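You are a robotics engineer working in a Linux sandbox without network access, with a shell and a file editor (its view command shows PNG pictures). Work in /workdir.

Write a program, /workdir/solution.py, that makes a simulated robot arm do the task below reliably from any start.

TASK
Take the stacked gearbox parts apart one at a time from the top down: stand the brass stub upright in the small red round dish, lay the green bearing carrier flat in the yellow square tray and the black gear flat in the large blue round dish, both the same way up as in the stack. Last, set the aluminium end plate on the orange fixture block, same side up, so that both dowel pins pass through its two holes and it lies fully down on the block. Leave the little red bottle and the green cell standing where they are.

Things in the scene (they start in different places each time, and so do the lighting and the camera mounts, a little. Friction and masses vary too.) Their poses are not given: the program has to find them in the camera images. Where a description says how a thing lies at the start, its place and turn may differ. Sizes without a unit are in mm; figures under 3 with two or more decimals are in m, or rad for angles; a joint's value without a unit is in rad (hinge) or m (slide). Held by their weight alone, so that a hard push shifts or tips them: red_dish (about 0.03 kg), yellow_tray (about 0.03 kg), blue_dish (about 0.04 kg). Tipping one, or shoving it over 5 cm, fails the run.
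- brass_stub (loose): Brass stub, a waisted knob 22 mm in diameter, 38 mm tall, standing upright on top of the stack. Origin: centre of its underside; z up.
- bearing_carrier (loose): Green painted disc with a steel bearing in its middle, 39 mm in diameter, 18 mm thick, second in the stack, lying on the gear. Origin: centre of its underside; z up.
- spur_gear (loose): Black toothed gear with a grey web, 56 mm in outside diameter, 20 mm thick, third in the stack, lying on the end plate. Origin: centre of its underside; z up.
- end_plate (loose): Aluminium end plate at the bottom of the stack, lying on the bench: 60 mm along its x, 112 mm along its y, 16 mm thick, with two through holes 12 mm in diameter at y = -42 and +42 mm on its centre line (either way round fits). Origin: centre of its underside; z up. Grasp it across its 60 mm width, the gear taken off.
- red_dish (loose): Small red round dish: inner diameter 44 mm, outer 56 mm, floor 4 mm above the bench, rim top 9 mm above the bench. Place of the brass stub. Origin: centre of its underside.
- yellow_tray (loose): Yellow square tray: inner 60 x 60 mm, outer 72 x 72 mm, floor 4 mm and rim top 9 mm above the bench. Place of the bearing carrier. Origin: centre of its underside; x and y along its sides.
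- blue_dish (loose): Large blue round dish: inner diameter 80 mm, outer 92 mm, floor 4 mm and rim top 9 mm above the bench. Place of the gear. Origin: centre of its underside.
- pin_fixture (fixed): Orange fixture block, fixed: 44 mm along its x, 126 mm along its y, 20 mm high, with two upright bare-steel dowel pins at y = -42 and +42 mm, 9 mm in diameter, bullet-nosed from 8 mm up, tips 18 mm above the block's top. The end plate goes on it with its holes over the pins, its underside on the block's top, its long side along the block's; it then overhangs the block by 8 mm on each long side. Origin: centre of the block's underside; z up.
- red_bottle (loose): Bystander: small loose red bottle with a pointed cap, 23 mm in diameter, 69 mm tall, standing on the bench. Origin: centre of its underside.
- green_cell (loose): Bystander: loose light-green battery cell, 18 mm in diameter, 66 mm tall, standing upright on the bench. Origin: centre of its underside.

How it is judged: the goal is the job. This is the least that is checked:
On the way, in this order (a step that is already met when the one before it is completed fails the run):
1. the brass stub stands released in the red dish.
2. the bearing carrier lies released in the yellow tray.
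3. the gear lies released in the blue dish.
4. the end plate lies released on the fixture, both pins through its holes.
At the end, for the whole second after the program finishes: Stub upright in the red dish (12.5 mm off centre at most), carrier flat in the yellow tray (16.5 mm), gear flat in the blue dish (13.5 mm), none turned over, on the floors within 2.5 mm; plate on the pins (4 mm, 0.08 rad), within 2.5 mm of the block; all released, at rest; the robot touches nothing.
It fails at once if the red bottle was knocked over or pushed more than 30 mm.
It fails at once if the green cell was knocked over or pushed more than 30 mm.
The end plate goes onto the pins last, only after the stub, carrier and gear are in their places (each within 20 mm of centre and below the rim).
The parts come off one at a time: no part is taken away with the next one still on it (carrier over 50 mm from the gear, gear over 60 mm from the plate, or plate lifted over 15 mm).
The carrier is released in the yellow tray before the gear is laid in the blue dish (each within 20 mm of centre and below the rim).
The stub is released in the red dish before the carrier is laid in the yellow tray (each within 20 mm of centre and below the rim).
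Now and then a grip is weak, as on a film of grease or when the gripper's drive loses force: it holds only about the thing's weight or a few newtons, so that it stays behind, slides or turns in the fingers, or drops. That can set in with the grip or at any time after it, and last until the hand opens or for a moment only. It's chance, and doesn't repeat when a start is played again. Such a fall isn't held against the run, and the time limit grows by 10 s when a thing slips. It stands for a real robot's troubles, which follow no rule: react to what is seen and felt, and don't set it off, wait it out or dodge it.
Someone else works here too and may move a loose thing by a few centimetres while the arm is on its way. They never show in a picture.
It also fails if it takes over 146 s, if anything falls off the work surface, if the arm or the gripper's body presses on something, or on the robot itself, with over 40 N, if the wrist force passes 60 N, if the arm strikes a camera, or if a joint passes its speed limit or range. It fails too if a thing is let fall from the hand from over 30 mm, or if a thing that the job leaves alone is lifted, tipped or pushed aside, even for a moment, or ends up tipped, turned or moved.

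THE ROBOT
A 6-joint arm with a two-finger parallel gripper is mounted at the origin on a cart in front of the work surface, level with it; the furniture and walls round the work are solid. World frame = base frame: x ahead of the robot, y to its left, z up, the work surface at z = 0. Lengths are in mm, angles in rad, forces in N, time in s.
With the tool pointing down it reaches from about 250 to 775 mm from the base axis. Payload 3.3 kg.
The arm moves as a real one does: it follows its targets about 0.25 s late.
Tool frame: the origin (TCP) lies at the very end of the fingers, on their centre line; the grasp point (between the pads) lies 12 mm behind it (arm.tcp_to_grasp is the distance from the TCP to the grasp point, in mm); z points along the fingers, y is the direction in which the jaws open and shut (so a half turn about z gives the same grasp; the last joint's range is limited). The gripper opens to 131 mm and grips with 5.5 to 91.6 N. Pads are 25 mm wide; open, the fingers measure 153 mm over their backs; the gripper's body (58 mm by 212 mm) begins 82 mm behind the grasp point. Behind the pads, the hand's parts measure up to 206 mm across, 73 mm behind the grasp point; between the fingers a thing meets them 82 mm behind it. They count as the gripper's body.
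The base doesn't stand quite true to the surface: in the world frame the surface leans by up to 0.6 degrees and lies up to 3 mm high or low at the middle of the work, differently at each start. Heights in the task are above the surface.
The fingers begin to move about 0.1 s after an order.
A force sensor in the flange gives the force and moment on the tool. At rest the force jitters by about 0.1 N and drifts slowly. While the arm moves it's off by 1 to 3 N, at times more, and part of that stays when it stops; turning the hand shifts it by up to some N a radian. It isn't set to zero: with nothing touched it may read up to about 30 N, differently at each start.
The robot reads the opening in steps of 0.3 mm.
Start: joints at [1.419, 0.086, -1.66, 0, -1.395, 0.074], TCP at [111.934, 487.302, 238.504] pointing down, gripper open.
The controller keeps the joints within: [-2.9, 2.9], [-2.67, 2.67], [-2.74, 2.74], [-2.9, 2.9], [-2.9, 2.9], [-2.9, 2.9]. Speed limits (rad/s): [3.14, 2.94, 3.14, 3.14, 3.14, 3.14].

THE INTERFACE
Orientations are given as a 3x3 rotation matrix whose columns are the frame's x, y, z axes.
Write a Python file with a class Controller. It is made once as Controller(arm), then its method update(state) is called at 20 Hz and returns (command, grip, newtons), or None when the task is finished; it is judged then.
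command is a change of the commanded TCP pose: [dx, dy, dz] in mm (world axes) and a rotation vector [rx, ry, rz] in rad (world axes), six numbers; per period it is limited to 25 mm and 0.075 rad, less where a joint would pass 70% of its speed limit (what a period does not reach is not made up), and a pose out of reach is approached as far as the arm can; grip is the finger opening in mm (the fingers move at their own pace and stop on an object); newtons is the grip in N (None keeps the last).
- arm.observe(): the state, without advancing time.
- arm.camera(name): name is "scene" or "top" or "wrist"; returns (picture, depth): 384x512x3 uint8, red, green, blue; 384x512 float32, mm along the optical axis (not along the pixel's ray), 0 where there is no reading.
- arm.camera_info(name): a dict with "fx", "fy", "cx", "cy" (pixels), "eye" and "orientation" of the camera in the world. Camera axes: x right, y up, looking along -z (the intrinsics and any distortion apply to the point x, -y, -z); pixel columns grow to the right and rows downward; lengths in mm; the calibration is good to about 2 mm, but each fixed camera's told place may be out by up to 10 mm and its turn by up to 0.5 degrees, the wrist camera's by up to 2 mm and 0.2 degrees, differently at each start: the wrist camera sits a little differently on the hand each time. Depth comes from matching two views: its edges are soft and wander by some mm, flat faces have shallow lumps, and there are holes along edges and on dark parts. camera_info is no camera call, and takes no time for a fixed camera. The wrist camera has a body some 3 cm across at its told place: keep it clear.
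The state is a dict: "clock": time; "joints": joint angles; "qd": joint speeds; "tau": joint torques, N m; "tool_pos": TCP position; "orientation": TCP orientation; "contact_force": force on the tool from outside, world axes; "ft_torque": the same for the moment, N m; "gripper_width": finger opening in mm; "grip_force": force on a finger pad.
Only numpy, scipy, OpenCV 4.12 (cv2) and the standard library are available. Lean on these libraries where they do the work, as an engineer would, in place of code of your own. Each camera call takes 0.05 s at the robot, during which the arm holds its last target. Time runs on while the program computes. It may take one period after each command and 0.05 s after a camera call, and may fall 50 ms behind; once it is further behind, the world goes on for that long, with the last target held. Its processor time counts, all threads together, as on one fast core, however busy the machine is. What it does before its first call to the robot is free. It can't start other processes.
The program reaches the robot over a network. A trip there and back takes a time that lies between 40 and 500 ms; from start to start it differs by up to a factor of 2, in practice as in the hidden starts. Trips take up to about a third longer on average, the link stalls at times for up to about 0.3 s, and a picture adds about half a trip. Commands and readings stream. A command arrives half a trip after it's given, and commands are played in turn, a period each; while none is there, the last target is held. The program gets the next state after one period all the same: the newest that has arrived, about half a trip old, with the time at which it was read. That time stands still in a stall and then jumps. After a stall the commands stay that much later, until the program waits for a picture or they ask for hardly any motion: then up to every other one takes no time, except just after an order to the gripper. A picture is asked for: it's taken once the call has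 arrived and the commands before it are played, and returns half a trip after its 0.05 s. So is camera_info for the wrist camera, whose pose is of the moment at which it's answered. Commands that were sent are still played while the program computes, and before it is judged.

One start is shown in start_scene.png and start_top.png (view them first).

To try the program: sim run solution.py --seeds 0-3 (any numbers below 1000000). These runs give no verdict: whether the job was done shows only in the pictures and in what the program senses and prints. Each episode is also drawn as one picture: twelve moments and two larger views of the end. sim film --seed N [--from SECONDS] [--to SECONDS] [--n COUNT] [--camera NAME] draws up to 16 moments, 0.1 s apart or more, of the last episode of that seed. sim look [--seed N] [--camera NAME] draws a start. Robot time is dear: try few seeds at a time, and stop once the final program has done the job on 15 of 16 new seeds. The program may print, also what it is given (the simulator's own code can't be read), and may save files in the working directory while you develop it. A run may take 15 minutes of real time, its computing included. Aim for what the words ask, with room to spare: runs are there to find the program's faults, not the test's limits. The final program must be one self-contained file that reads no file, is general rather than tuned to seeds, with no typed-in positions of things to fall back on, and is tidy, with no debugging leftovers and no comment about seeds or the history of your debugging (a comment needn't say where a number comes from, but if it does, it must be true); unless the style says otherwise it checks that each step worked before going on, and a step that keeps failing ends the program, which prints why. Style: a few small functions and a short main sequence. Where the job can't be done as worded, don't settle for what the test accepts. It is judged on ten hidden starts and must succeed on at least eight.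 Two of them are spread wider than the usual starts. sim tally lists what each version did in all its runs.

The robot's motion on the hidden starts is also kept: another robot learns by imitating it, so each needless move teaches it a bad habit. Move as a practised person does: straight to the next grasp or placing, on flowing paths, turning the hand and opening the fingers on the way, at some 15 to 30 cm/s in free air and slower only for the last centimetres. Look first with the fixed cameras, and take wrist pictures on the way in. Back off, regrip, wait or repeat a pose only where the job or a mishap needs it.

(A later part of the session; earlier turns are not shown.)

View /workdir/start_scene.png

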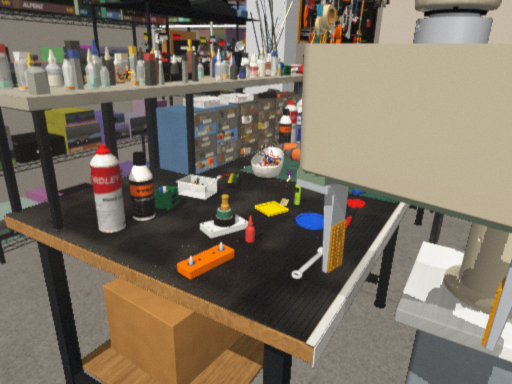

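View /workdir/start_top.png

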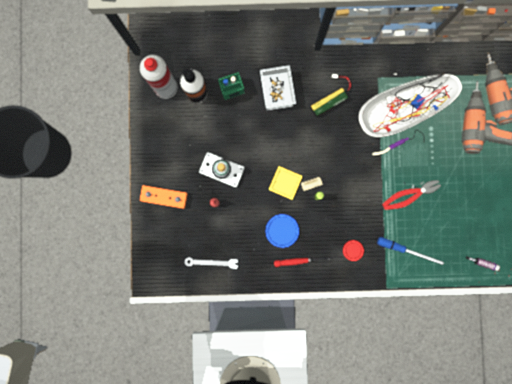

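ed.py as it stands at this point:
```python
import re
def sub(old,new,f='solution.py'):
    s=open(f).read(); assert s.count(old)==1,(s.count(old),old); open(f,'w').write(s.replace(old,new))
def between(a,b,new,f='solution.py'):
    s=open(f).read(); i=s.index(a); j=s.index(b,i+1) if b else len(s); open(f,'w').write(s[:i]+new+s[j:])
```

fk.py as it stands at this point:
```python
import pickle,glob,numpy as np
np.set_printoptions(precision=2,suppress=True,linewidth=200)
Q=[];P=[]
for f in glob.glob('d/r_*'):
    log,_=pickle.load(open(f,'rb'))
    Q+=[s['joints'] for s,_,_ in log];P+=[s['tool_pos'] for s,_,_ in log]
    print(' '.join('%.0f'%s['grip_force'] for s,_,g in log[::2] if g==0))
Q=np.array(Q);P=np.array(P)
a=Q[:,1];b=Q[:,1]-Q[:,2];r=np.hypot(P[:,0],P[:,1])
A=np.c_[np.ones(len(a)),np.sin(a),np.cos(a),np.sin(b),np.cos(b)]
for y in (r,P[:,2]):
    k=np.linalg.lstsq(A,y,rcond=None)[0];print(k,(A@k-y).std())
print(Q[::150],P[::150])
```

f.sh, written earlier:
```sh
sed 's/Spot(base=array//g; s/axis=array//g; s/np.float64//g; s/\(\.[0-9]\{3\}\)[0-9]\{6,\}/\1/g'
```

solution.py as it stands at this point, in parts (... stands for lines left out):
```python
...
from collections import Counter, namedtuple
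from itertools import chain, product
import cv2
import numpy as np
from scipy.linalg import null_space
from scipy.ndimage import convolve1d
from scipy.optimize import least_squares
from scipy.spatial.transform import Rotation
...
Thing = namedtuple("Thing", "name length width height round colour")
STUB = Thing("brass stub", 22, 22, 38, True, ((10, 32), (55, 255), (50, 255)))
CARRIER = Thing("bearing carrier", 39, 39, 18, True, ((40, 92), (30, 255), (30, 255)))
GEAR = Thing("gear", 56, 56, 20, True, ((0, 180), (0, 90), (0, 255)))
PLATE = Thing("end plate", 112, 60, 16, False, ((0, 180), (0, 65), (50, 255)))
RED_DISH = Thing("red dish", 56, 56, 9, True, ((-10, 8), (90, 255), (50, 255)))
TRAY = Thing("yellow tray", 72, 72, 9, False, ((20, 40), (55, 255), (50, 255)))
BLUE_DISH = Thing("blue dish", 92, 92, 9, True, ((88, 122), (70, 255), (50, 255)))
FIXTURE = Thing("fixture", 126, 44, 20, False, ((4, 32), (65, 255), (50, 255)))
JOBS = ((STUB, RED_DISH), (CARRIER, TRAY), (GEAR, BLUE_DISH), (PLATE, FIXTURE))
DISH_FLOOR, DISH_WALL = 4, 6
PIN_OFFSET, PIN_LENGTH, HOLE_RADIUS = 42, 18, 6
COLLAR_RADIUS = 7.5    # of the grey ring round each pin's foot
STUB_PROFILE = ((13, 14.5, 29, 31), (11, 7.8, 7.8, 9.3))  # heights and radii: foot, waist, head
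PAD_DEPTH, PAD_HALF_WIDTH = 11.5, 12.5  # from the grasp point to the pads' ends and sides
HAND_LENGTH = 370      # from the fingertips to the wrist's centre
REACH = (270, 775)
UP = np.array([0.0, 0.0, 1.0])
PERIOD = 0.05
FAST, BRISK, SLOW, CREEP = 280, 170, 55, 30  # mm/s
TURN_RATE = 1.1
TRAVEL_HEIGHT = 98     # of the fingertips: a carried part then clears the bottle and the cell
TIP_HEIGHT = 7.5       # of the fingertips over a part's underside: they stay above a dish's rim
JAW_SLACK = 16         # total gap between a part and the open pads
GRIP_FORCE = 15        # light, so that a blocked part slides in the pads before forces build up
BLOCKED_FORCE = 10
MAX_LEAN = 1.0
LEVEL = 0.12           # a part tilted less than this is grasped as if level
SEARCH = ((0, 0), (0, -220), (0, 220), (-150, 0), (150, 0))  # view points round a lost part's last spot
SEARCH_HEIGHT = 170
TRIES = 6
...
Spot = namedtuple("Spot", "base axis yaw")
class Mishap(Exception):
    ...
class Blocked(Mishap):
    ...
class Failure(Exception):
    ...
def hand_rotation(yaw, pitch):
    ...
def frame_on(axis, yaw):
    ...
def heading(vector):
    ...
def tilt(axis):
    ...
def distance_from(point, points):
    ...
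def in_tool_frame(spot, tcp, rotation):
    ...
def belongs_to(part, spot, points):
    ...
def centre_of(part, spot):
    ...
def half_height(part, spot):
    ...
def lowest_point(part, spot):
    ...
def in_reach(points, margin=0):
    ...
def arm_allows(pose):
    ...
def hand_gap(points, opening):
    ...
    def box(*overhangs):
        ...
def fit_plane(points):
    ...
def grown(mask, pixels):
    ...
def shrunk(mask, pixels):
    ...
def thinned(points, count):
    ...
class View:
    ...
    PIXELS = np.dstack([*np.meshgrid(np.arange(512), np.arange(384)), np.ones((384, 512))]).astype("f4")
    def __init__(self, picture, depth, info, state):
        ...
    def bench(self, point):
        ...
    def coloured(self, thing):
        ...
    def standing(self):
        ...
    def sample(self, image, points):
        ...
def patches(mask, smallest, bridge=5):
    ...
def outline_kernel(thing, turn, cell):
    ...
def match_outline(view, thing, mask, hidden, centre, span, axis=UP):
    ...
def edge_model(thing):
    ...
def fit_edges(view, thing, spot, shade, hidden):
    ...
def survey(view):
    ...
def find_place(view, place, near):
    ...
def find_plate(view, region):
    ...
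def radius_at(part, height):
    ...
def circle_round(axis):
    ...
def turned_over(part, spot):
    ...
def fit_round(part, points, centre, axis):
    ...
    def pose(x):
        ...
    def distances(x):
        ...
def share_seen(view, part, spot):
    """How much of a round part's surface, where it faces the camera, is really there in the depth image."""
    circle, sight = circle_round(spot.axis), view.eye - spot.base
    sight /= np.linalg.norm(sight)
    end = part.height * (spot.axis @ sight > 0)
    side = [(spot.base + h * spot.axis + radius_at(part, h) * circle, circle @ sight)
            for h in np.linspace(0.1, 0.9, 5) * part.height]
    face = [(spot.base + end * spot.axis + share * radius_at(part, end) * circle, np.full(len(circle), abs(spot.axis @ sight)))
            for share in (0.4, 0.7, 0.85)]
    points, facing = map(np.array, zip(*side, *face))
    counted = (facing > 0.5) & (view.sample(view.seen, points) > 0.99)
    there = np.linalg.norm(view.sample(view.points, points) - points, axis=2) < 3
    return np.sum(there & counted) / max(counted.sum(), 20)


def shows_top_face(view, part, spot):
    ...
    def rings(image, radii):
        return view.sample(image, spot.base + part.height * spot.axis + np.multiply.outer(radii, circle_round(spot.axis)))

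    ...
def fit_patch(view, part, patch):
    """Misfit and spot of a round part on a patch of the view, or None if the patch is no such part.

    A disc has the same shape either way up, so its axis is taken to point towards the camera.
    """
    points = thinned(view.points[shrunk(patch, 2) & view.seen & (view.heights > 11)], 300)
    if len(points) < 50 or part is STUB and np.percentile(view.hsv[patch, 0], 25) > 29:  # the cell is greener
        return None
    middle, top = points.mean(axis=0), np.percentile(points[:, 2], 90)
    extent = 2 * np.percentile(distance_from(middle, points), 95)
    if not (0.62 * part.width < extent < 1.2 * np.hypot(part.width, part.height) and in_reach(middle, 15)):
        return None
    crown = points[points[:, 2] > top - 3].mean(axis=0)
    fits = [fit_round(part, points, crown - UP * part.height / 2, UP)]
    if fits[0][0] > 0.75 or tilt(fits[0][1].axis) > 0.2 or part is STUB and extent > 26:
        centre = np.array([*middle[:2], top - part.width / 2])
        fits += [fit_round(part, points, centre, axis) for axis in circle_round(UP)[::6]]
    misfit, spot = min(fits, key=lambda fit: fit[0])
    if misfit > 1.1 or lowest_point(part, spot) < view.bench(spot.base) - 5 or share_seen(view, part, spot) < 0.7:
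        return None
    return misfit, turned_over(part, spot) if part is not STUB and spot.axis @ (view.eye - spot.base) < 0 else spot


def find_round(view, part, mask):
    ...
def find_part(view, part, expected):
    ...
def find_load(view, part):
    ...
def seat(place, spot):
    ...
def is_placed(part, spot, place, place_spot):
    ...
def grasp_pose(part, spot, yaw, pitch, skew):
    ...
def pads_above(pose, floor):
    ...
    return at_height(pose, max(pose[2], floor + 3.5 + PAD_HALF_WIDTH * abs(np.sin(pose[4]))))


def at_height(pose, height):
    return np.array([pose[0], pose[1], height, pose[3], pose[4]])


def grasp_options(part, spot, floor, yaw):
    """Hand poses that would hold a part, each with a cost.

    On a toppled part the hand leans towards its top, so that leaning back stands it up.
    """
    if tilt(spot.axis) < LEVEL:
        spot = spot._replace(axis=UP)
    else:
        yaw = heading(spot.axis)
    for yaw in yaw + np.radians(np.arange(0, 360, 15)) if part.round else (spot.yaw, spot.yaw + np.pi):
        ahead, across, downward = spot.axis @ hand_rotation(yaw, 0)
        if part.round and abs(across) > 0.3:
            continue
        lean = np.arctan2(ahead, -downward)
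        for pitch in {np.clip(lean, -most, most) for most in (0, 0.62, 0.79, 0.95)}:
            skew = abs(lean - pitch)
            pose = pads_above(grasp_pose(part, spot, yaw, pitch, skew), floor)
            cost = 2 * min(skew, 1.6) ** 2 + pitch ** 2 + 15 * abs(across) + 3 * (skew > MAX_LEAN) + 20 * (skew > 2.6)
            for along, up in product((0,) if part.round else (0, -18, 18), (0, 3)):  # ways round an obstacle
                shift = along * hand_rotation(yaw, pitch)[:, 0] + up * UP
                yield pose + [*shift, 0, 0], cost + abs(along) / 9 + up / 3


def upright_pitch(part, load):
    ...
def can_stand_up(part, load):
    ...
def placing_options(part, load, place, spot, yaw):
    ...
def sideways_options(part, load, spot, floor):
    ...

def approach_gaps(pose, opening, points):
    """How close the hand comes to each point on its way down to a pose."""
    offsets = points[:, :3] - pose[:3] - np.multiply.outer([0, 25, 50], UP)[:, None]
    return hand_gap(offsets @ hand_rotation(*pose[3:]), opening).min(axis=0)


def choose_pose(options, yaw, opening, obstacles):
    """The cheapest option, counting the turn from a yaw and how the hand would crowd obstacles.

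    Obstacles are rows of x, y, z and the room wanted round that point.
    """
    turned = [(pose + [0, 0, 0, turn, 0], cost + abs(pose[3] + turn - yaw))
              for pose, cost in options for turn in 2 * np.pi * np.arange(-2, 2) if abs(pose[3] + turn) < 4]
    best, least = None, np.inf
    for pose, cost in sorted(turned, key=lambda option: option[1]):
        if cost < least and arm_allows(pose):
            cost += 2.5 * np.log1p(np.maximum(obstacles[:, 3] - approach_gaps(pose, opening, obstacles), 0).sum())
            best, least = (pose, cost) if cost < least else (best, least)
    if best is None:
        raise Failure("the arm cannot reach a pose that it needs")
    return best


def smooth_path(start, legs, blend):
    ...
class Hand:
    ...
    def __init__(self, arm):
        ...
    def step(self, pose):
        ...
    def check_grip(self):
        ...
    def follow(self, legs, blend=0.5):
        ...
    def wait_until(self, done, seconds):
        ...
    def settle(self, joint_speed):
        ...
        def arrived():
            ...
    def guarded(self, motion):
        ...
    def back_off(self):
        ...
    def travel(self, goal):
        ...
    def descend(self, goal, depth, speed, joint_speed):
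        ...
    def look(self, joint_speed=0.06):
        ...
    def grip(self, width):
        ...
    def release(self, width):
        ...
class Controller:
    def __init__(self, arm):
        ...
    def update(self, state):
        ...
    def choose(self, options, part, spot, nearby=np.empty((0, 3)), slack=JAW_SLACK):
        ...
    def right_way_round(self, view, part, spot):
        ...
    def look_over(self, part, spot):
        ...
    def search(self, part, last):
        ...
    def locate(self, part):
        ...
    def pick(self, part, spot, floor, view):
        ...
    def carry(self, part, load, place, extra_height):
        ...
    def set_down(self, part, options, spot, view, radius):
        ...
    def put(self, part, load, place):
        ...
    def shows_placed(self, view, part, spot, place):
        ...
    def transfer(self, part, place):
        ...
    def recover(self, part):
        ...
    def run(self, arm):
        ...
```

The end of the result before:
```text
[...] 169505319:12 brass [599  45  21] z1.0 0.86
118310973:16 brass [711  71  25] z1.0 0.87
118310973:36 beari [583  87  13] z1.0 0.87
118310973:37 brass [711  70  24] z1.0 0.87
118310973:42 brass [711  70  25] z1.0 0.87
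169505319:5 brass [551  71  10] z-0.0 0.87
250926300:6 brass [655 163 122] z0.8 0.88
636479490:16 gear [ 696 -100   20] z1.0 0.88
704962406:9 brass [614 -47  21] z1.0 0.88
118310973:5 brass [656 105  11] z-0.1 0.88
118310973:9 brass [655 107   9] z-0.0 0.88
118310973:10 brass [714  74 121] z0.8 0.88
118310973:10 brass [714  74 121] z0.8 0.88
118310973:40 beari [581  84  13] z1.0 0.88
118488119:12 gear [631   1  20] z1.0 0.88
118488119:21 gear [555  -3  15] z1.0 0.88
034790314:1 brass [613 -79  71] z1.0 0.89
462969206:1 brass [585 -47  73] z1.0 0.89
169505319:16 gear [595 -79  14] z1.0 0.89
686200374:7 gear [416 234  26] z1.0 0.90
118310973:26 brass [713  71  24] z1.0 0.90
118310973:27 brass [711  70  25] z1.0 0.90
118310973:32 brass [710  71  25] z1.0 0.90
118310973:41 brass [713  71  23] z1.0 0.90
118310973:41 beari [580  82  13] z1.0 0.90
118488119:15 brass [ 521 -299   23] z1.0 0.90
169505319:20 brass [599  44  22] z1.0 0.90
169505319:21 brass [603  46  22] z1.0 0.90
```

```bash
cd /workdir; python3 - <<'E'
from ed import *
sub('''    if misfit > 1.1 or lowest_point(part, spot) < view.bench(spot.base) - 5 or share_seen(view, part, spot) < 0.7:
        return None
    return misfit, turned_over(part, spot) if part is not STUB and spot.axis @ (view.eye - spot.base) < 0 else spot''','''    if part is not STUB and spot.axis @ (view.eye - spot.base) < 0:
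        spot = turned_over(part, spot)
    share = share_seen(view, part, spot)
    if misfit > 1.1 or share < 0.65 or lowest_point(part, spot) < view.bench(spot.base) - 5:
        return None
    return misfit + 3 * (1 - share), spot''')
E
cat solution.py; awk 'length>120' solution.py | wc -l
python3 - <<'E'
import pickle,glob,numpy as np,cv2
log,P=pickle.load(open(glob.glob('/workdir/d/r_*469873389*')[0],'rb'))
t=np.array([s['clock'] for s,_,_ in log]);p=np.array([s['tool_pos'] for s,_,_ in log]);k=np.r_[True,np.diff(t)>1e-3];t,p=t[k],p[k]
v=np.linalg.norm(np.diff(p,axis=0),axis=1)/np.diff(t)
im=np.full((700,1600,3),255,'u1')
cv2.polylines(im,[np.c_[t[1:]*42,340-v].astype(int)],0,(255,0,0));cv2.polylines(im,[np.c_[t*42,690-p[:,2]*1.4].astype(int)],0,(0,0,255))
for y in (40,140,240,340): cv2.line(im,(0,y),(1600,y),(200,200,200))
cv2.imwrite('/workdir/m.png',im);print((np.diff(t)[v<10]).sum(),t[-1])
E
```

View /workdir/m.png

```text
"""Take the gearbox stack apart and set its end plate on the dowel pins.

The top camera gives the rough layout. A wrist picture on the way in fixes each grasp and
each placing, and another after the release checks it. Lengths are in mm, angles in rad.
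A hand pose is [x, y, z, yaw, pitch]: pitch leans the hand from upright towards its yaw.
"""
from collections import Counter, namedtuple
from itertools import chain, product

import cv2
import numpy as np
from scipy.linalg import null_space
from scipy.ndimage import convolve1d
from scipy.optimize import least_squares
from scipy.spatial.transform import Rotation

cv2.setNumThreads(1)

# A colour is a range each of OpenCV's hue, saturation and value.
Thing = namedtuple("Thing", "name length width height round colour")
STUB = Thing("brass stub", 22, 22, 38, True, ((10, 32), (55, 255), (50, 255)))
CARRIER = Thing("bearing carrier", 39, 39, 18, True, ((40, 92), (30, 255), (30, 255)))
GEAR = Thing("gear", 56, 56, 20, True, ((0, 180), (0, 90), (0, 255)))
PLATE = Thing("end plate", 112, 60, 16, False, ((0, 180), (0, 65), (50, 255)))
RED_DISH = Thing("red dish", 56, 56, 9, True, ((-10, 8), (90, 255), (50, 255)))
TRAY = Thing("yellow tray", 72, 72, 9, False, ((20, 40), (55, 255), (50, 255)))
BLUE_DISH = Thing("blue dish", 92, 92, 9, True, ((88, 122), (70, 255), (50, 255)))
FIXTURE = Thing("fixture", 126, 44, 20, False, ((4, 32), (65, 255), (50, 255)))
JOBS = ((STUB, RED_DISH), (CARRIER, TRAY), (GEAR, BLUE_DISH), (PLATE, FIXTURE))

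DISH_FLOOR, DISH_WALL = 4, 6
PIN_OFFSET, PIN_LENGTH, HOLE_RADIUS = 42, 18, 6
COLLAR_RADIUS = 7.5    # of the grey ring round each pin's foot
STUB_PROFILE = ((13, 14.5, 29, 31), (11, 7.8, 7.8, 9.3))  # heights and radii: foot, waist, head

PAD_DEPTH, PAD_HALF_WIDTH = 11.5, 12.5  # from the grasp point to the pads' ends and sides
HAND_LENGTH = 370      # from the fingertips to the wrist's centre
REACH = (270, 775)
UP = np.array([0.0, 0.0, 1.0])

PERIOD = 0.05
FAST, BRISK, SLOW, CREEP = 280, 170, 55, 30  # mm/s
TURN_RATE = 1.1
TRAVEL_HEIGHT = 98     # of the fingertips: a carried part then clears the bottle and the cell
TIP_HEIGHT = 7.5       # of the fingertips over a part's underside: they stay above a dish's rim
JAW_SLACK = 16         # total gap between a part and the open pads
GRIP_FORCE = 15        # light, so that a blocked part slides in the pads before forces build up
BLOCKED_FORCE = 10
MAX_LEAN = 1.0
LEVEL = 0.12           # a part tilted less than this is grasped as if level
SEARCH = ((0, 0), (0, -220), (0, 220), (-150, 0), (150, 0))  # view points round a lost part's last spot
SEARCH_HEIGHT = 170
TRIES = 6

# Where a thing is: centre of its underside, unit vector to its top, heading of its long side.
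Spot = namedtuple("Spot", "base axis yaw")


class Mishap(Exception):
    """A step went wrong in a way that another try may mend."""


class Blocked(Mishap):
    """The hand or its load met something."""


class Failure(Exception):
    """The job cannot go on."""


# ---------------------------------------------------------------- geometry

def hand_rotation(yaw, pitch):
    return Rotation.from_euler("ZY", [yaw, pitch]).as_matrix() * [1, -1, -1]


def frame_on(axis, yaw):
    """Rotation whose z is the axis and whose x heads as nearly as it can along the yaw."""
    side = np.cross(axis, [np.cos(yaw), np.sin(yaw), 0])
    side /= np.linalg.norm(side)
    return np.column_stack([np.cross(side, axis), side, axis])


def heading(vector):
    return np.arctan2(vector[1], vector[0])


def tilt(axis):
    return np.arccos(np.clip(axis[2], -1, 1))


def distance_from(point, points):
    """Distance along the bench."""
    return np.hypot(points[..., 0] - point[0], points[..., 1] - point[1])


def in_tool_frame(spot, tcp, rotation):
    return Spot((spot.base - tcp) @ rotation, spot.axis @ rotation, spot.yaw - heading(rotation[:, 0]))


def belongs_to(part, spot, points):
    """Which points lie on a part, give or take the camera's error."""
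    offsets = points - centre_of(part, spot)
    along = offsets @ spot.axis
    if part.round:
        within = np.linalg.norm(offsets - along[:, None] * spot.axis, axis=1) < part.width / 2 + 4
    else:
        flat = np.abs(offsets @ frame_on(spot.axis, spot.yaw)[:, :2])
        within = (flat < [part.length / 2 + 4, part.width / 2 + 4]).all(axis=1)
    return within & (np.abs(along) < part.height / 2 + 4)


def centre_of(part, spot):
    return spot.base + spot.axis * part.height / 2


def half_height(part, spot):
    """How far a part reaches above and below its centre, as it is tilted."""
    return (part.height * abs(spot.axis[2]) + part.length * np.sin(tilt(spot.axis))) / 2


def lowest_point(part, spot):
    return centre_of(part, spot)[2] - half_height(part, spot)


def in_reach(points, margin=0):
    radius = np.hypot(points[..., 0], points[..., 1])
    return (radius > REACH[0] - margin) & (radius < REACH[1] + margin)


def arm_allows(pose):
    """Whether a pose keeps the arm clear of its joint limits and of a straightened wrist."""
    lean = -hand_rotation(*pose[3:])[:2, 2]
    wrist = pose[:2] + HAND_LENGTH * lean
    radius = np.linalg.norm(wrist)
    if abs(pose[4]) < 0.3:
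        return abs(pose[3] - heading(wrist)) < 2.6
    return abs(pose[3] - heading(wrist)) < 1.9 and 300 < radius < 800 and lean @ wrist / radius > -0.35


def hand_gap(points, opening):
    """Distance from the hand of points given in the tool frame."""
    x, y, z = np.abs(points[..., 0]), np.abs(points[..., 1]), points[..., 2]

    def box(*overhangs):
        return np.sqrt(sum(np.maximum(overhang, 0) ** 2 for overhang in overhangs))

    fingers = box(x - PAD_HALF_WIDTH, np.abs(y - opening / 2 - 5.5) - 5.5, z)
    body = box(x - 29, y - 106, z + 84)
    camera = box(np.abs(points[..., 0] - 80) - 20, y - 25, z + 164)
    return np.minimum(np.minimum(fingers, body), camera)


def fit_plane(points):
    """Coefficients of z = a x + b y + c through most of the points."""
    rows = np.column_stack([points[:, :2], np.ones(len(points))])
    error = np.abs(points[:, 2] - np.median(points[:, 2]))
    for _ in range(5):
        near = error <= 2.5 * np.median(error)
        plane = np.linalg.lstsq(rows[near], points[near, 2], rcond=None)[0]
        error = np.abs(points[:, 2] - rows @ plane)
    return plane


def grown(mask, pixels):
    return cv2.dilate(mask.astype("u1"), np.ones((2 * pixels + 1,) * 2)) > 0


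def shrunk(mask, pixels):
    return ~grown(~mask, pixels)


def thinned(points, count):
    return points[np.linspace(0, len(points) - 1, min(count, len(points))).astype(int)].astype(float)


# ---------------------------------------------------------------- seeing

class View:
    """A picture as world points, with their heights over the bench and the hand masked out."""

    PIXELS = np.dstack([*np.meshgrid(np.arange(512), np.arange(384)), np.ones((384, 512))]).astype("f4")

    def __init__(self, picture, depth, info, state):
        self.rgb, self.hsv = picture, cv2.cvtColor(picture, cv2.COLOR_RGB2HSV)
        self.eye, self.tcp, self.tool = info["eye"], state["tool_pos"], state["orientation"]
        lens = np.array([[info["fx"], 0, -info["cx"]], [0, -info["fy"], -info["cy"]], [0, 0, -1]])
        self.projection = lens @ info["orientation"].T
        depth = cv2.medianBlur(depth, 3)
        self.points = cv2.transform(self.PIXELS * depth[..., None],
                                    np.column_stack([np.linalg.inv(self.projection), self.eye]))
        self.local = cv2.transform(self.points, np.column_stack([self.tool.T, -self.tool.T @ self.tcp]))
        self.hand = grown((hand_gap(self.local, state["gripper_width"]) < 3) & (depth > 0), 3)
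        self.seen = (depth > 0) & ~self.hand
        low = self.points[::6, ::6][self.seen[::6, ::6] & (np.abs(self.points[::6, ::6, 2]) < 25)]
        self.plane = fit_plane(low.astype(float)) if len(low) > 50 else np.zeros(3)
        self.heights = self.points[..., 2] - self.bench(self.points)

    def bench(self, point):
        return point[..., 0] * self.plane[0] + point[..., 1] * self.plane[1] + self.plane[2]

    def coloured(self, thing):
        (h0, h1), (s0, s1), (v0, v1) = thing.colour
        mask = cv2.inRange(self.hsv, (h0, s0, v0), (h1, s1, v1))
        if h0 < 0:
            mask |= cv2.inRange(self.hsv, (180 + h0, s0, v0), (180, s1, v1))
        return mask > 0

    def standing(self):
        """Points of whatever stands on the bench, without the smeared depth along edges."""
        steep = cv2.morphologyEx(self.heights.astype("f4"), cv2.MORPH_GRADIENT, np.ones((3, 3))) > 5
        return self.points[::2, ::2][(self.seen & ~steep & (self.heights > 3))[::2, ::2]]

    def sample(self, image, points):
        """The image's values where a 2-D array of world points shows in it; 0 outside."""
        pixels = (points - self.eye) @ self.projection.T
        pixels = (pixels[..., :2] / pixels[..., 2:]).astype("f4")
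        return cv2.remap(image.astype("f4"), pixels, None, cv2.INTER_LINEAR)


def patches(mask, smallest, bridge=5):
    """Filled convex outlines of the mask's patches, those less than `bridge` pixels apart joined."""
    mask = cv2.morphologyEx(mask.astype("u1"), cv2.MORPH_OPEN, np.ones((2, 2)))
    count, labels = cv2.connectedComponents(cv2.dilate(mask, np.ones((bridge, bridge))))
    pixels = cv2.findNonZero(mask)
    for label in range(1, count):
        hull = cv2.convexHull(pixels[labels[pixels[:, 0, 1], pixels[:, 0, 0]] == label])
        if cv2.contourArea(hull) > smallest:
            yield cv2.fillConvexPoly(np.zeros_like(mask), hull, 1) > 0


def outline_kernel(thing, turn, cell):
    """Template that counts for the thing's top and against a band round it."""
    half = cell * np.ceil((np.hypot(thing.length, thing.width) / 2 + 8) / cell)
    u, v = np.meshgrid(*[np.arange(-half, half + 1, cell, dtype="f4")] * 2)
    along, across = u * np.cos(turn) + v * np.sin(turn), v * np.cos(turn) - u * np.sin(turn)
    outside = (np.hypot(u, v) - thing.width / 2 if thing.round else
               np.maximum(np.abs(along) - thing.length / 2, np.abs(across) - thing.width / 2))
    kernel = np.clip(-2 * outside / cell, -1, 1) * (outside < 10)
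    return (kernel / np.abs(kernel).sum()).astype("f4")


def match_outline(view, thing, mask, hidden, centre, span, axis=UP):
    """Best place for the thing's outline on the mask, in the plane of its top through the centre.

    Returns a score (1 for a perfect match, hidden pixels counting as 0) and the spot.
    """
    frame, turn = frame_on(axis, 0), 0
    votes = (2 * mask.astype("f4") - 1) * ~hidden
    for cell, span, turns in ((6, span, np.arange(0, 180, 15)), (1.5, 12, np.arange(-9, 10, 3))):
        turns = [0] if thing.round else turn + np.radians(turns)
        kernels = [outline_kernel(thing, turn, cell) for turn in turns]
        margin = len(kernels[0]) // 2
        ticks = cell * np.arange(-(span // cell) - margin, span // cell + margin + 1)
        points = centre + np.dstack(np.meshgrid(ticks, ticks)) @ frame[:, :2].T
        flat, points = view.sample(votes, points), points[margin:-margin, margin:-margin]
        scores = np.array([cv2.matchTemplate(flat, kernel, cv2.TM_CCORR) for kernel in kernels])
        scores[:, ~in_reach(points, 15)] = -1
        best = np.unravel_index(scores.argmax(), scores.shape)
        centre, turn = points[best[1:]], turns[best[0]]
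    return scores[best], Spot(centre - thing.height * axis, axis, heading(frame @ [np.cos(turn), np.sin(turn), 0]))


def edge_model(thing):
    """Points on the edges of a block's top, the directions that lead off it, and which are steps down."""
    radius = HOLE_RADIUS if thing is PLATE else COLLAR_RADIUS
    edges = []
    for sign in (-1, 1):
        edges += [(x, sign * thing.width / 2, 0, sign, 1) for x in range(4 - thing.length // 2, thing.length // 2 - 3, 2)]
        edges += [(sign * thing.length / 2, y, sign, 0, 1) for y in range(4 - thing.width // 2, thing.width // 2 - 3, 2)]
        edges += [(sign * PIN_OFFSET + radius * np.cos(a), radius * np.sin(a), -np.cos(a), -np.sin(a), thing is PLATE)
                  for a in np.radians(np.arange(0, 360, 10))]
    edges = np.array(edges)
    return edges[:, :2], edges[:, 2:4], edges[:, 4] > 0


def fit_edges(view, thing, spot, shade, hidden):
    """Refine a block's spot on the edges of its top where the picture drops from bright to dark.

    Edges whose side face shows are left out: light decides where such an edge seems to be.
    """
    points, normals, is_step = edge_model(thing)
    rows = np.column_stack([normals, points[:, 0] * normals[:, 1] - points[:, 1] * normals[:, 0]])
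    for search in (6, 3, 1.5):
        frame = frame_on(spot.axis, spot.yaw)[:, :2]
        edge, outward = spot.base + thing.height * spot.axis + points @ frame.T, normals @ frame.T
        steps = np.arange(-search, search + 0.01, 0.2)
        probes = edge[:, None] + steps[:, None] * outward[:, None]
        drops = -np.gradient(cv2.GaussianBlur(view.sample(shade, probes), (7, 1), 0), 0.2, axis=1)
        side_shows = is_step & (np.sum((view.eye - edge) * outward, axis=1) > 0)
        good = ~side_shows & (drops.max(axis=1) > 15) & (view.sample(hidden, probes).max(axis=1) == 0)
        if good.sum() < 20:
            return None
        shifts = steps[drops.argmax(axis=1)][good]
        move = least_squares(lambda m: rows[good] @ m - shifts, np.zeros(3), lambda m: rows[good].copy(),
                             loss="soft_l1", f_scale=0.3).x
        spot = Spot(spot.base + frame @ move[:2], spot.axis, spot.yaw + move[2])
    return spot


def survey(view):
    """Rough spots of the stack and the four places, from the top camera."""
    spots = {}
    for thing in (PLATE, RED_DISH, TRAY, BLUE_DISH, FIXTURE):
        mask = view.coloured(thing) & (view.heights > -40) & (view.hsv[..., 2] > (150 if thing is PLATE else 100))
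        hidden = view.seen & (view.heights > 40)
        if thing is PLATE:
            stack_top = view.seen & (view.heights > 58) & (view.heights < 110) & in_reach(view.points)
            mask &= grown(stack_top, 30)
        centre = np.array([np.mean(REACH), 0, thing.height])
        score, spots[thing] = match_outline(view, thing, mask, hidden, centre, 420)
        if score < 0.35:
            raise Failure(f"the top camera does not show the {thing.name}")
    base = spots[PLATE].base
    for part, below in ((GEAR, PLATE), (CARRIER, GEAR), (STUB, CARRIER)):
        base = base + below.height * UP
        spots[part] = Spot(base, UP, spots[PLATE].yaw)
    return spots


def find_place(view, place, near):
    """Spot of a dish or the fixture in a wrist view, or None."""
    ceiling = place.height + 5 + (PIN_LENGTH if place is FIXTURE else 0)
    hidden = grown(view.hand | (view.seen & (view.heights > ceiling)), 2)
    mask = view.coloured(place) & ((view.heights > 2) | ~view.seen)
    centre = np.array([*near[:2], view.bench(near) + place.height])
    score, spot = match_outline(view, place, mask, hidden, centre, 130)
< truncated lines 328-587 >
...d / 2 + PERIOD, PERIOD)
    path = np.column_stack([np.interp(ticks, times, column) for column in poses.T])
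    radius = np.hypot(path[:, 0], path[:, 1])
    path[:, :2] *= np.maximum(min(320, radius[0], radius[-1]) / radius, 1)[:, None]  # swing round the base
    window = np.hanning(2 * round(blend / PERIOD / 2) + 3)[1:-1]
    return convolve1d(path, window / window.sum(), axis=0, mode="nearest")


# ---------------------------------------------------------------- moving

class Hand:
    """The arm's motions, as generators that yield one command a period."""

    def __init__(self, arm):
        self.arm, self.state = arm, arm.observe()
        self.position, self.rotation = self.state["tool_pos"], self.state["orientation"]  # as last commanded
        self.pose = np.array([*self.position, heading(self.rotation[:, 0]), 0])
        self.opening, self.holding = self.state["gripper_width"], False

    def step(self, pose):
        """Command a pose for one period, watching the grip on any load."""
        rotation = hand_rotation(*pose[3:])
        turn = Rotation.from_matrix(rotation @ self.rotation.T).as_rotvec()
        command = np.concatenate([pose[:3] - self.position, turn])
        self.pose, self.position, self.rotation = pose, pose[:3], rotation
        yield command
        self.check_grip()

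    def check_grip(self):
        if self.holding and self.state["gripper_width"] < self.opening + 0.8:
            raise Mishap("it slipped out of the fingers")

    def follow(self, legs, blend=0.5):
        for pose in smooth_path(self.pose, legs, blend):
            yield from self.step(pose)

    def wait_until(self, done, seconds):
        for _ in range(round(seconds / PERIOD)):
            if done():
                return True
            yield from self.step(self.pose)
        return False

    def settle(self, joint_speed):
        """Wait for the lagging arm to arrive; if it stops short, make up the rest."""
        def arrived():
            return (np.abs(self.state["qd"]).max() < joint_speed
                    and np.linalg.norm(self.state["tool_pos"] - self.position) < 3 + 50 * joint_speed
                    and np.abs(self.state["orientation"] - self.rotation).max() < 0.01 + joint_speed / 4)

        for _ in range(3):
            if (yield from self.wait_until(arrived, 1.5)):
                return
            self.position, self.rotation = self.state["tool_pos"], self.state["orientation"]
        raise Failure("the arm does not get to where it is sent")

    def guarded(self, motion):
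        """Run a motion, backing off at any contact."""
        free = self.state["contact_force"]
        for command in motion:
            yield command
            if np.linalg.norm(self.state["contact_force"] - free) > BLOCKED_FORCE:
                yield from self.back_off()
                raise Blocked("something was in the way")

    def back_off(self):
        """Take back downward commands that the arm has not yet followed."""
        height = self.state["tool_pos"][2] + 1
        while self.pose[2] < height - 2:
            yield from self.step(at_height(self.pose, min(self.pose[2] + 15, height)))

    def travel(self, goal):
        """Rise clear of everything, gently at first, and swing over to a pose."""
        start, legs = self.pose, []
        if start[2] < TRAVEL_HEIGHT - 1:
            height = max(min(goal[2], TRAVEL_HEIGHT + 30), start[2] + 55)
            legs = [(at_height(start, start[2] + 12), 1.3 * SLOW), (at_height(start, height), FAST)]
        yield from self.follow([*legs, (goal, FAST)])

    def descend(self, goal, depth, speed, joint_speed):
        """Line up over the goal and go down to it, the last `depth` slowly."""
        if distance_from(goal, self.pose) > 45 or np.abs(goal - self.pose)[3:].max() > 0.3:
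            yield from self.travel(at_height(goal, max(self.pose[2], TRAVEL_HEIGHT + 35 * abs(goal[4]))))
            yield from self.settle(0.1)
        over = at_height(goal, max(self.pose[2] - 20, goal[2] + depth))
        legs = [(over, BRISK), (at_height(goal, goal[2] + depth), BRISK), (goal, speed)]
        yield from self.guarded(chain(self.follow(legs, 0.3), self.settle(joint_speed)))

    def look(self, joint_speed=0.06):
        """A wrist view, taken as the arm comes to rest."""
        yield from self.settle(joint_speed)
        picture, depth = self.arm.camera("wrist")
        info = self.arm.camera_info("wrist")
        self.state = self.arm.observe()
        self.check_grip()
        return View(picture, depth, info, self.state)

    def grip(self, width):
        """Close on a part, only just past its width: if it drops, the fingers do not shut above it."""
        self.opening = width - 4
        if not (yield from self.wait_until(lambda: self.state["grip_force"] > 3, 1.2)):
            raise Mishap("the fingers closed on nothing")
        self.holding = True

    def release(self, width):
        self.holding, self.opening = False, width + JAW_SLACK
        yield from self.back_off()
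        if not (yield from self.wait_until(lambda: self.state["gripper_width"] > width + JAW_SLACK / 2, 1.5)):
            raise Failure("the fingers do not open")


# ---------------------------------------------------------------- the job

class Controller:
    def __init__(self, arm):
        self.hand = Hand(arm)
        self.spots = {}       # last known, by thing
        self.clutter = None   # tall points seen from the top camera, the stack left out
        self.mishaps = Counter()
        self.job = self.run(arm)

    def update(self, state):
        self.hand.state = state
        try:
            command = next(self.job, None)
        except Failure as why:
            print(f"Stopped: {why}.")
            return None
        return None if command is None else (command, self.hand.opening, GRIP_FORCE)

    def choose(self, options, part, spot, nearby=np.empty((0, 3)), slack=JAW_SLACK):
        """The best option at a spot, among nearby wrist-camera points and the top camera's rougher ones."""
        distance = distance_from(spot.base, self.clutter)
        far = self.clutter[(distance > 80) & (distance < 250)]
        nearby = nearby[(distance_from(spot.base, nearby) < 80) | (nearby[:, 2] > 30)]
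        obstacles = np.vstack([np.insert(thinned(nearby, 4000), 3, 3, axis=1), np.insert(far, 3, 15, axis=1)])
        return choose_pose(options, self.hand.pose[3], part.width + slack, obstacles)

    def right_way_round(self, view, part, spot):
        """The spot, turned over if a disc shows its underside, as only a mishap can bring about."""
        if spot and self.mishaps and part in (CARRIER, GEAR) and not shows_top_face(view, part, spot):
            return turned_over(part, spot)
        return spot

    def look_over(self, part, spot):
        """Come in over a spot, if possible along its yaw; returns the view and where it shows the part."""
        options = [(np.array([*spot.base + TIP_HEIGHT * UP, spot.yaw + np.radians(turn), 0]), 2 if turn % 180 else 0)
                   for turn in range(0, 360, 30 if part.round else 180)]
        top = centre_of(part, spot)[2] + half_height(part, spot)
        yield from self.hand.travel(at_height(self.choose(options, part, spot), max(TRAVEL_HEIGHT, top + 28)))
        view = yield from self.hand.look()
        return view, self.right_way_round(view, part, find_part(view, part, spot.base))

    def search(self, part, last):
        """Look for a lost part from higher up."""
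        for shift in SEARCH:
            x, y = np.clip(last.base[:2] + shift, [REACH[0] + 80, -350], [REACH[1] - 150, 350])
            _, spot = yield from self.look_over(part, Spot(np.array([x, y, SEARCH_HEIGHT]), UP, last.yaw))
            if spot:
                return spot
        raise Failure(f"the {part.name} is nowhere to be seen")

    def locate(self, part):
        """Find a part from close above. One on its side is seen twice, along its axis: it may be rolling."""
        self.hand.opening = part.width + JAW_SLACK
        last = self.spots[part]
        for _ in range(TRIES):
            view, spot = yield from self.look_over(part, last)
            near = spot is not None
            spot = spot or (yield from self.search(part, last))
            on_side = abs(spot.axis[2]) < 0.7
            if near and distance_from(centre_of(part, last), centre_of(part, spot)) < (3 if on_side else 60):
                return view, spot
            last = spot._replace(yaw=heading(spot.axis) if on_side else self.hand.pose[3])
        raise Failure(f"the {part.name} does not stay in sight")

    def pick(self, part, spot, floor, view):
        """Grasp a part; returns how it should sit in the hand."""
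        points = view.standing()
        points = points[~belongs_to(part, spot, points)]
        for slack, tolerated in ((JAW_SLACK, 3), (JAW_SLACK / 2, 25)):  # a few stray depth points are no obstacle
            pose = self.choose(grasp_options(part, spot, floor, self.hand.pose[3]), part, spot, points, slack)
            if np.sum(approach_gaps(pose, part.width + slack, points) < 1) <= tolerated:
                break
        else:
            raise Failure(f"there is no room for the fingers beside the {part.name}")
        self.hand.opening = part.width + slack
        yield from self.hand.descend(pose, 12, SLOW, 0.1)
        by_waist = part is STUB and tilt(spot.axis) > LEVEL
        yield from self.hand.grip(2 * min(STUB_PROFILE[1]) if by_waist else part.width)
        return in_tool_frame(spot, pose[:3], hand_rotation(*pose[3:]))

    def carry(self, part, load, place, extra_height):
        """Take the load over its place and look from there."""
        spot = self.spots[place]
        pose = self.choose(placing_options(part, load, place, spot, self.hand.pose[3]), part, spot)
        if part is PLATE:  # from a little way back, the block shows beyond the plate's end
            pose[:3] -= 30 * hand_rotation(pose[3], 0)[:, 0]
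        yield from self.hand.travel(np.array([*pose[:2], TRAVEL_HEIGHT + 35 * abs(pose[4]) + extra_height, pose[3], 0]))
        return (yield from self.hand.look(0.06 if part.round else 0.02))

    def set_down(self, part, options, spot, view, radius):
        """Lower the load at a spot, minding what the view shows beyond a radius, and let go."""
        points = view.standing()
        points = points[(np.linalg.norm(points - view.tcp, axis=1) > 70) & (distance_from(spot.base, points) > radius)]
        pose = self.choose(options, part, spot, points)
        try:
            yield from self.hand.descend(pose, *((12, SLOW) if part.round else (PIN_LENGTH + 4, CREEP)), 0.03)
        except Blocked:
            if self.hand.state["tool_pos"][2] > pose[2] + 6:  # any lower, it has simply touched down
                raise
        yield from self.hand.release(part.width)

    def put(self, part, load, place):
        """Set the load in its place, seeing both in one picture so that the camera's error cancels.

        Returns the load instead if it sits too far round in the hand to be stood up.
        """
        for attempt in range(3):
            if not can_stand_up(part, load):
                return load
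            view = yield from self.carry(part, load, place, 15 * attempt)
            spot = find_place(view, place, self.spots[place].base)
            held = self.right_way_round(view, part, find_load(view, part))
            load = in_tool_frame(held, view.tcp, view.tool) if held else load
            if spot and can_stand_up(part, load):
                self.spots[place] = spot
                options = placing_options(part, load, place, spot, self.hand.pose[3])
                try:
                    return (yield from self.set_down(part, options, spot, view, place.length / 2 + 12))
                except Blocked:
                    print(f"The {part.name} met something on its way down.")
        raise Failure(f"the {part.name} cannot be set down on the {place.name}")

    def shows_placed(self, view, part, spot, place):
        if spot and part.round and distance_from(spot.base, self.spots[place].base) < 80:
            self.spots[place] = find_place(view, place, self.spots[place].base) or self.spots[place]
        return spot is not None and is_placed(part, spot, place, self.spots[place])

    def transfer(self, part, place):
        """Bring a part from wherever it lies to its place, and check that it is there."""
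        view, spot = yield from self.locate(part)
        if not self.shows_placed(view, part, spot, place):
            floor = max(lowest_point(part, spot), view.bench(spot.base))
            load = yield from self.pick(part, spot, floor, view)
            load = yield from self.put(part, load, place)
            if load:
                options = sideways_options(part, load, spot, floor)
                yield from self.set_down(part, options, spot, view, part.width / 2 + part.height)
                raise Mishap("it had to be laid on its side for a second grasp")
            view = yield from self.hand.look()
            spot = self.right_way_round(view, part, find_part(view, part, seat(place, self.spots[place])))
            if not self.shows_placed(view, part, spot, place):
                raise Mishap(f"it does not lie properly on the {place.name}")
        self.spots[part] = spot._replace(yaw=self.hand.pose[3])

    def recover(self, part):
        """Open the hand and expect the part below it, at most as high as the stack; returns that point."""
        here = np.array([*self.hand.state["tool_pos"][:2], PLATE.height + GEAR.height + CARRIER.height])
        yield from self.hand.release(part.width)
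        self.spots[part] = Spot(here, UP, self.hand.pose[3])
        return here

    def run(self, arm):
        view = View(*arm.camera("top"), arm.camera_info("top"), self.hand.state)
        self.spots = survey(view)
        tall = view.points[view.seen & (view.heights > 25) & (view.heights < 300)]
        self.clutter = tall[distance_from(self.spots[PLATE].base, tall) > 50]
        todo = list(JOBS)
        while todo:
            part, place = todo[0]
            try:
                yield from self.transfer(part, place)
                todo.pop(0)
            except Mishap as why:
                print(f"The {part.name}: {why}.")
                here = yield from self.recover(part)
                self.mishaps[part] += 1
                if self.mishaps[part] == TRIES:
                    raise Failure(f"the {part.name} is still not in place after {TRIES} tries")
                # A falling part may have struck one that was already placed.
                todo = [job for job in JOBS if job in todo or distance_from(here, self.spots[job[0]].base) < 70]
        yield from self.hand.follow([(at_height(self.hand.pose, self.hand.pose[2] + 45), BRISK)])
        yield from self.hand.settle(0.05)
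        print("All four parts are in place.")
4
10.008299999999995 35.975
```

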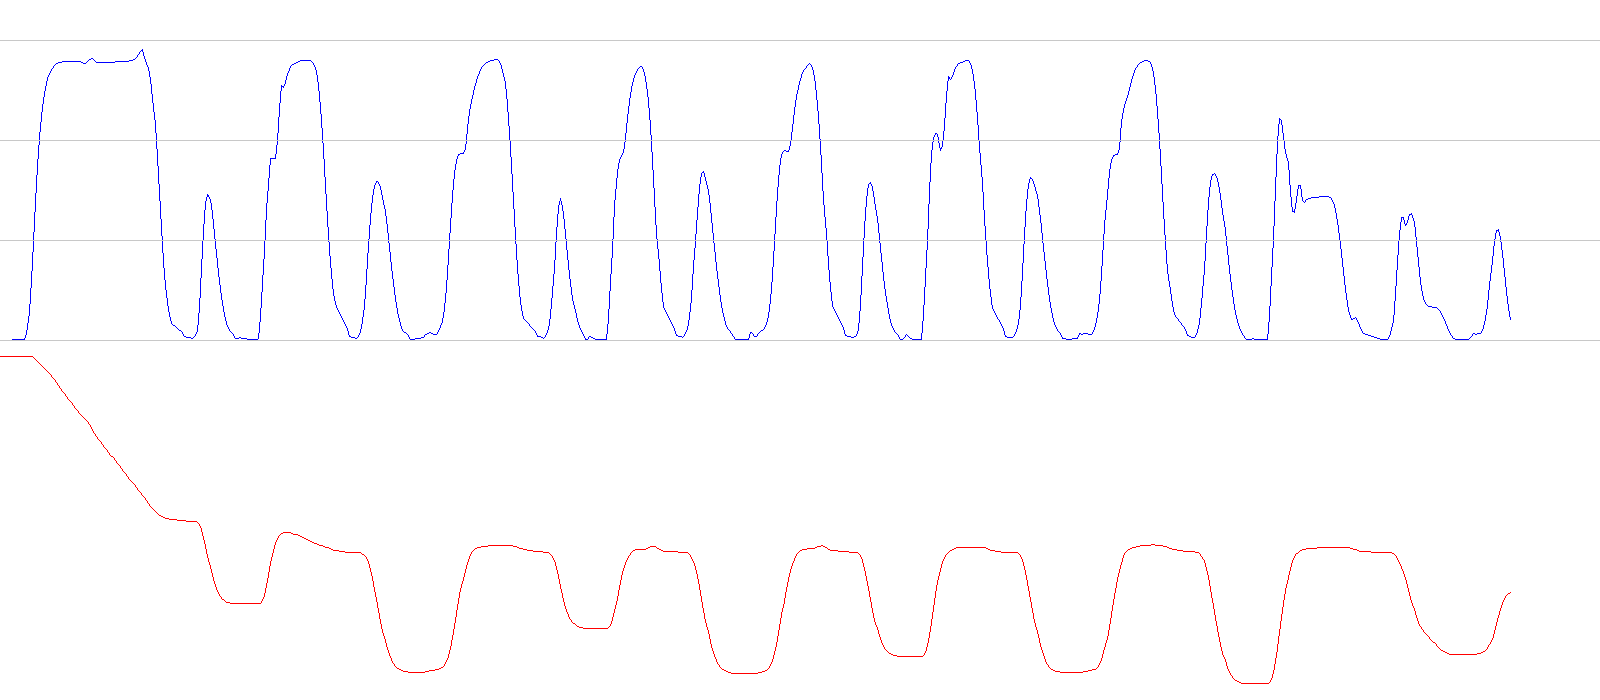

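```bash
cd /workdir; cat > fk.py <<'E'
import pickle,glob,numpy as np
Q=[];P=[];Z=[]
for f in glob.glob('d/r_*'):
    log,_=pickle.load(open(f,'rb'))
    Q+=[s['joints'] for s,_,_ in log];P+=[s['tool_pos'] for s,_,_ in log];Z+=[s['orientation'][2,2] for s,_,_ in log]
Q=np.array(Q);P=np.array(P);a=Q[:,1];b=Q[:,1]-Q[:,2]
A=np.c_[np.ones(len(a)),np.cos(a),np.cos(b),np.sin(b),Z];k=np.linalg.lstsq(A,P[:,2],rcond=None)[0];print(k,(A@k-P[:,2]).std());print(Q.min(0),Q.max(0))
E
python3 fk.py
python3 - <<'E'
from ed import *
sub('''            height = max(min(goal[2], TRAVEL_HEIGHT + 30), start[2] + 55)
            legs = [(at_height(start, start[2] + 12), 1.3 * SLOW), (at_height(start, height), FAST)]''','''            height = max(min(goal[2], TRAVEL_HEIGHT + 30), start[2] + 55 if self.holding else 0)
            legs = [(at_height(start, min(start[2] + 12, height)), 1.3 * SLOW), (at_height(start, height), FAST)]''')
sub("over = at_height(goal, max(self.pose[2] - 20, goal[2] + depth))","over = at_height(goal, np.clip(goal[2] + 50, self.pose[2] - 20, self.pose[2]))")
sub('''    def release(self, width):
        self.holding, self.opening = False, width + JAW_SLACK
        yield from self.back_off()
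        if not (yield from self.wait_until(lambda: self.state["gripper_width"] > width + JAW_SLACK / 2, 1.5)):''','''    def release(self, width, slack=JAW_SLACK):
        self.holding, self.opening = False, width + slack
        yield from self.back_off()
        if not (yield from self.wait_until(lambda: self.state["gripper_width"] > width + slack / 2, 1.5)):''')
between("    def pick(self","    def carry(self",'''    def pick(self, part, spot, floor, nearby):
        """Grasp a part; returns how it should sit in the hand."""
        pose, slack = self.make_room(grasp_options(part, spot, floor, self.hand.pose[3]), part, spot, nearby)
        if hits(pose, part.width + slack, nearby) > 25:
            raise Failure(f"there is no room for the fingers beside the {part.name}")
        self.hand.opening = part.width + slack
        yield from self.hand.descend(pose, 12, SLOW, 0.1)
        by_waist = part is STUB and tilt(spot.axis) > LEVEL
        yield from self.hand.grip(2 * min(STUB_PROFILE[1]) if by_waist else part.width)
        return in_tool_frame(spot, pose[:3], hand_rotation(*pose[3:]))

''')
sub('''    def right_way_round(''','''    def make_room(self, options, part, spot, nearby):
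        """The best option and the jaws' slack for it, which is halved if something stands close."""
        options = list(options)
        for slack in (JAW_SLACK, JAW_SLACK / 2):
            pose = self.choose(options, part, spot, nearby, slack)
            if hits(pose, part.width + slack, nearby) <= 3:
                break
        return pose, slack

    def right_way_round(''')
sub('''def choose_pose(''','''def hits(pose, opening, points):
    """How many points the hand would touch on its way down; a few are only stray depth."""
    return np.sum(approach_gaps(pose, opening, points) < 1)


def choose_pose(''')
sub('''        yield from self.hand.travel(np.array([*pose[:2], TRAVEL_HEIGHT + 35 * abs(pose[4]) + extra_height, pose[3], 0]))
''','''        yield from self.hand.travel(np.array([*pose[:2], clear_height(pose) + extra_height, pose[3], 0]))
''')
sub("max(self.pose[2], TRAVEL_HEIGHT + 35 * abs(goal[4]))","max(self.pose[2], clear_height(goal))")
sub('''def grasp_options''','''def clear_height(pose):
    """Travel height on the way to a pose: a load that has to be swung round needs more."""
    return TRAVEL_HEIGHT + 35 * abs(pose[4])


def grasp_options''')
between("    def set_down(self","    def shows_placed",'''    def set_down(self, part, options, spot, nearby):
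        """Lower the load at a spot and let go."""
        pose, slack = self.make_room(options, part, spot, nearby)
        depth, speed = (PIN_LENGTH + 4, CREEP) if part is PLATE else (12, SLOW)
        try:
            yield from self.hand.descend(pose, depth, speed, 0.03)
        except Blocked:
            if self.hand.state["tool_pos"][2] > pose[2] + 6:  # any lower, it has simply touched down
                raise
        yield from self.hand.release(part.width, slack)

    def put(self, part, load, place):
        """Set the load in its place, seeing both in one picture so that the camera's error cancels.

        Returns the load if it sits too far round in the hand to be stood up, else None.
        """
        for attempt in range(3):
            if not can_stand_up(part, load):
                return load
            view = yield from self.carry(part, load, place, 15 * attempt)
            spot = find_place(view, place, self.spots[place].base)
            held = self.right_way_round(view, part, find_load(view, part))
            load = in_tool_frame(held, view.tcp, view.tool) if held else load
            if spot and can_stand_up(part, load):
                self.spots[place] = spot
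                nearby = view.standing(above=12)
                nearby = nearby[(nearby[:, 2] < TRAVEL_HEIGHT - 25) | (distance_from(view.tcp, nearby) > 85)]  # not the load
                options = placing_options(part, load, place, spot, self.hand.pose[3])
                try:
                    yield from self.set_down(part, options, spot, nearby)
                    return None
                except Blocked:
                    print(f"The {part.name} met something on its way down.")
        raise Failure(f"the {part.name} cannot be set down on the {place.name}")

''')
sub("def standing(self):","def standing(self, above):")
sub("(self.heights > 3))[::2","(self.heights > above))[::2")
sub('''        if not self.shows_placed(view, part, spot, place):
            floor = max(lowest_point(part, spot), view.bench(spot.base))
            load = yield from self.pick(part, spot, floor, view)
            load = yield from self.put(part, load, place)
            if load:
                options = sideways_options(part, load, spot, floor)
                yield from self.set_down(part, options, spot, view, part.width / 2 + part.height)
''','''        if not self.shows_placed(view, part, spot, place):
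            floor = max(lowest_point(part, spot), view.bench(spot.base))
            nearby = view.standing(above=3)
            nearby = nearby[~belongs_to(part, spot, nearby)]
            load = yield from self.pick(part, spot, floor, nearby)
            awkward = yield from self.put(part, load, place)
            if awkward:
                yield from self.set_down(part, sideways_options(part, awkward, spot, floor), spot, nearby)
''')
sub('''                nearby = nearby[(nearby[:, 2] < TRAVEL_HEIGHT - 25) | (distance_from(view.tcp, nearby) > 85)]  # not the load
''','''                on_load = (nearby[:, 2] > TRAVEL_HEIGHT - 25) & (distance_from(view.tcp, nearby) < 85)
''')
sub("self.set_down(part, options, spot, nearby)\n                    return None","self.set_down(part, options, spot, nearby[~on_load])\n                    return None")
sub('''        edges += [(x, sign * thing.width / 2, 0, sign, 1) for x in range(4 - thing.length // 2, thing.length // 2 - 3, 2)]
        edges += [(sign * thing.length / 2, y, sign, 0, 1) for y in range(4 - thing.width // 2, thing.width // 2 - 3, 2)]
''','''        edges += [(x, sign * side, 0, sign, True) for x in np.arange(4 - end, end - 3, 2)]
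        edges += [(sign * end, y, sign, 0, True) for y in np.arange(4 - side, side - 3, 2)]
''')
sub("    edges = []\n","    end, side, edges = thing.length / 2, thing.width / 2, []\n")
sub('''    face = [(spot.base + end * spot.axis + share * radius_at(part, end) * circle, np.full(len(circle), abs(spot.axis @ sight)))
            for share in (0.4, 0.7, 0.85)]''','''    face = [(spot.base + end * spot.axis + radius * circle, np.full(len(circle), abs(spot.axis @ sight)))
            for radius in np.array([0.4, 0.7, 0.85]) * radius_at(part, end)]''')
sub('''        return view.sample(image, spot.base + part.height * spot.axis + np.multiply.outer(radii, circle_round(spot.axis)))
''','''        return view.sample(image, turned_over(part, spot).base + np.multiply.outer(radii, circle_round(spot.axis)))
''')
sub("# light, so that a blocked part slides in the pads before forces build up","# light, so that a blocked part slides in the pads rather than jams")
E
awk 'length>120' solution.py; python3 -m pyflakes solution.py 2>&1 | head; wc -l solution.py
```

```text
[ 384.93311753  371.95046597  509.38598294 -104.50764913  326.58084754] 9.132128625372825
[-1.17113449 -0.37455017 -2.22043852 -1.24820756 -2.05034966 -2.51101464] [ 1.41900772  1.08271881 -0.85188042  1.30537235 -0.57870823  2.46997277]
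888 solution.py
```

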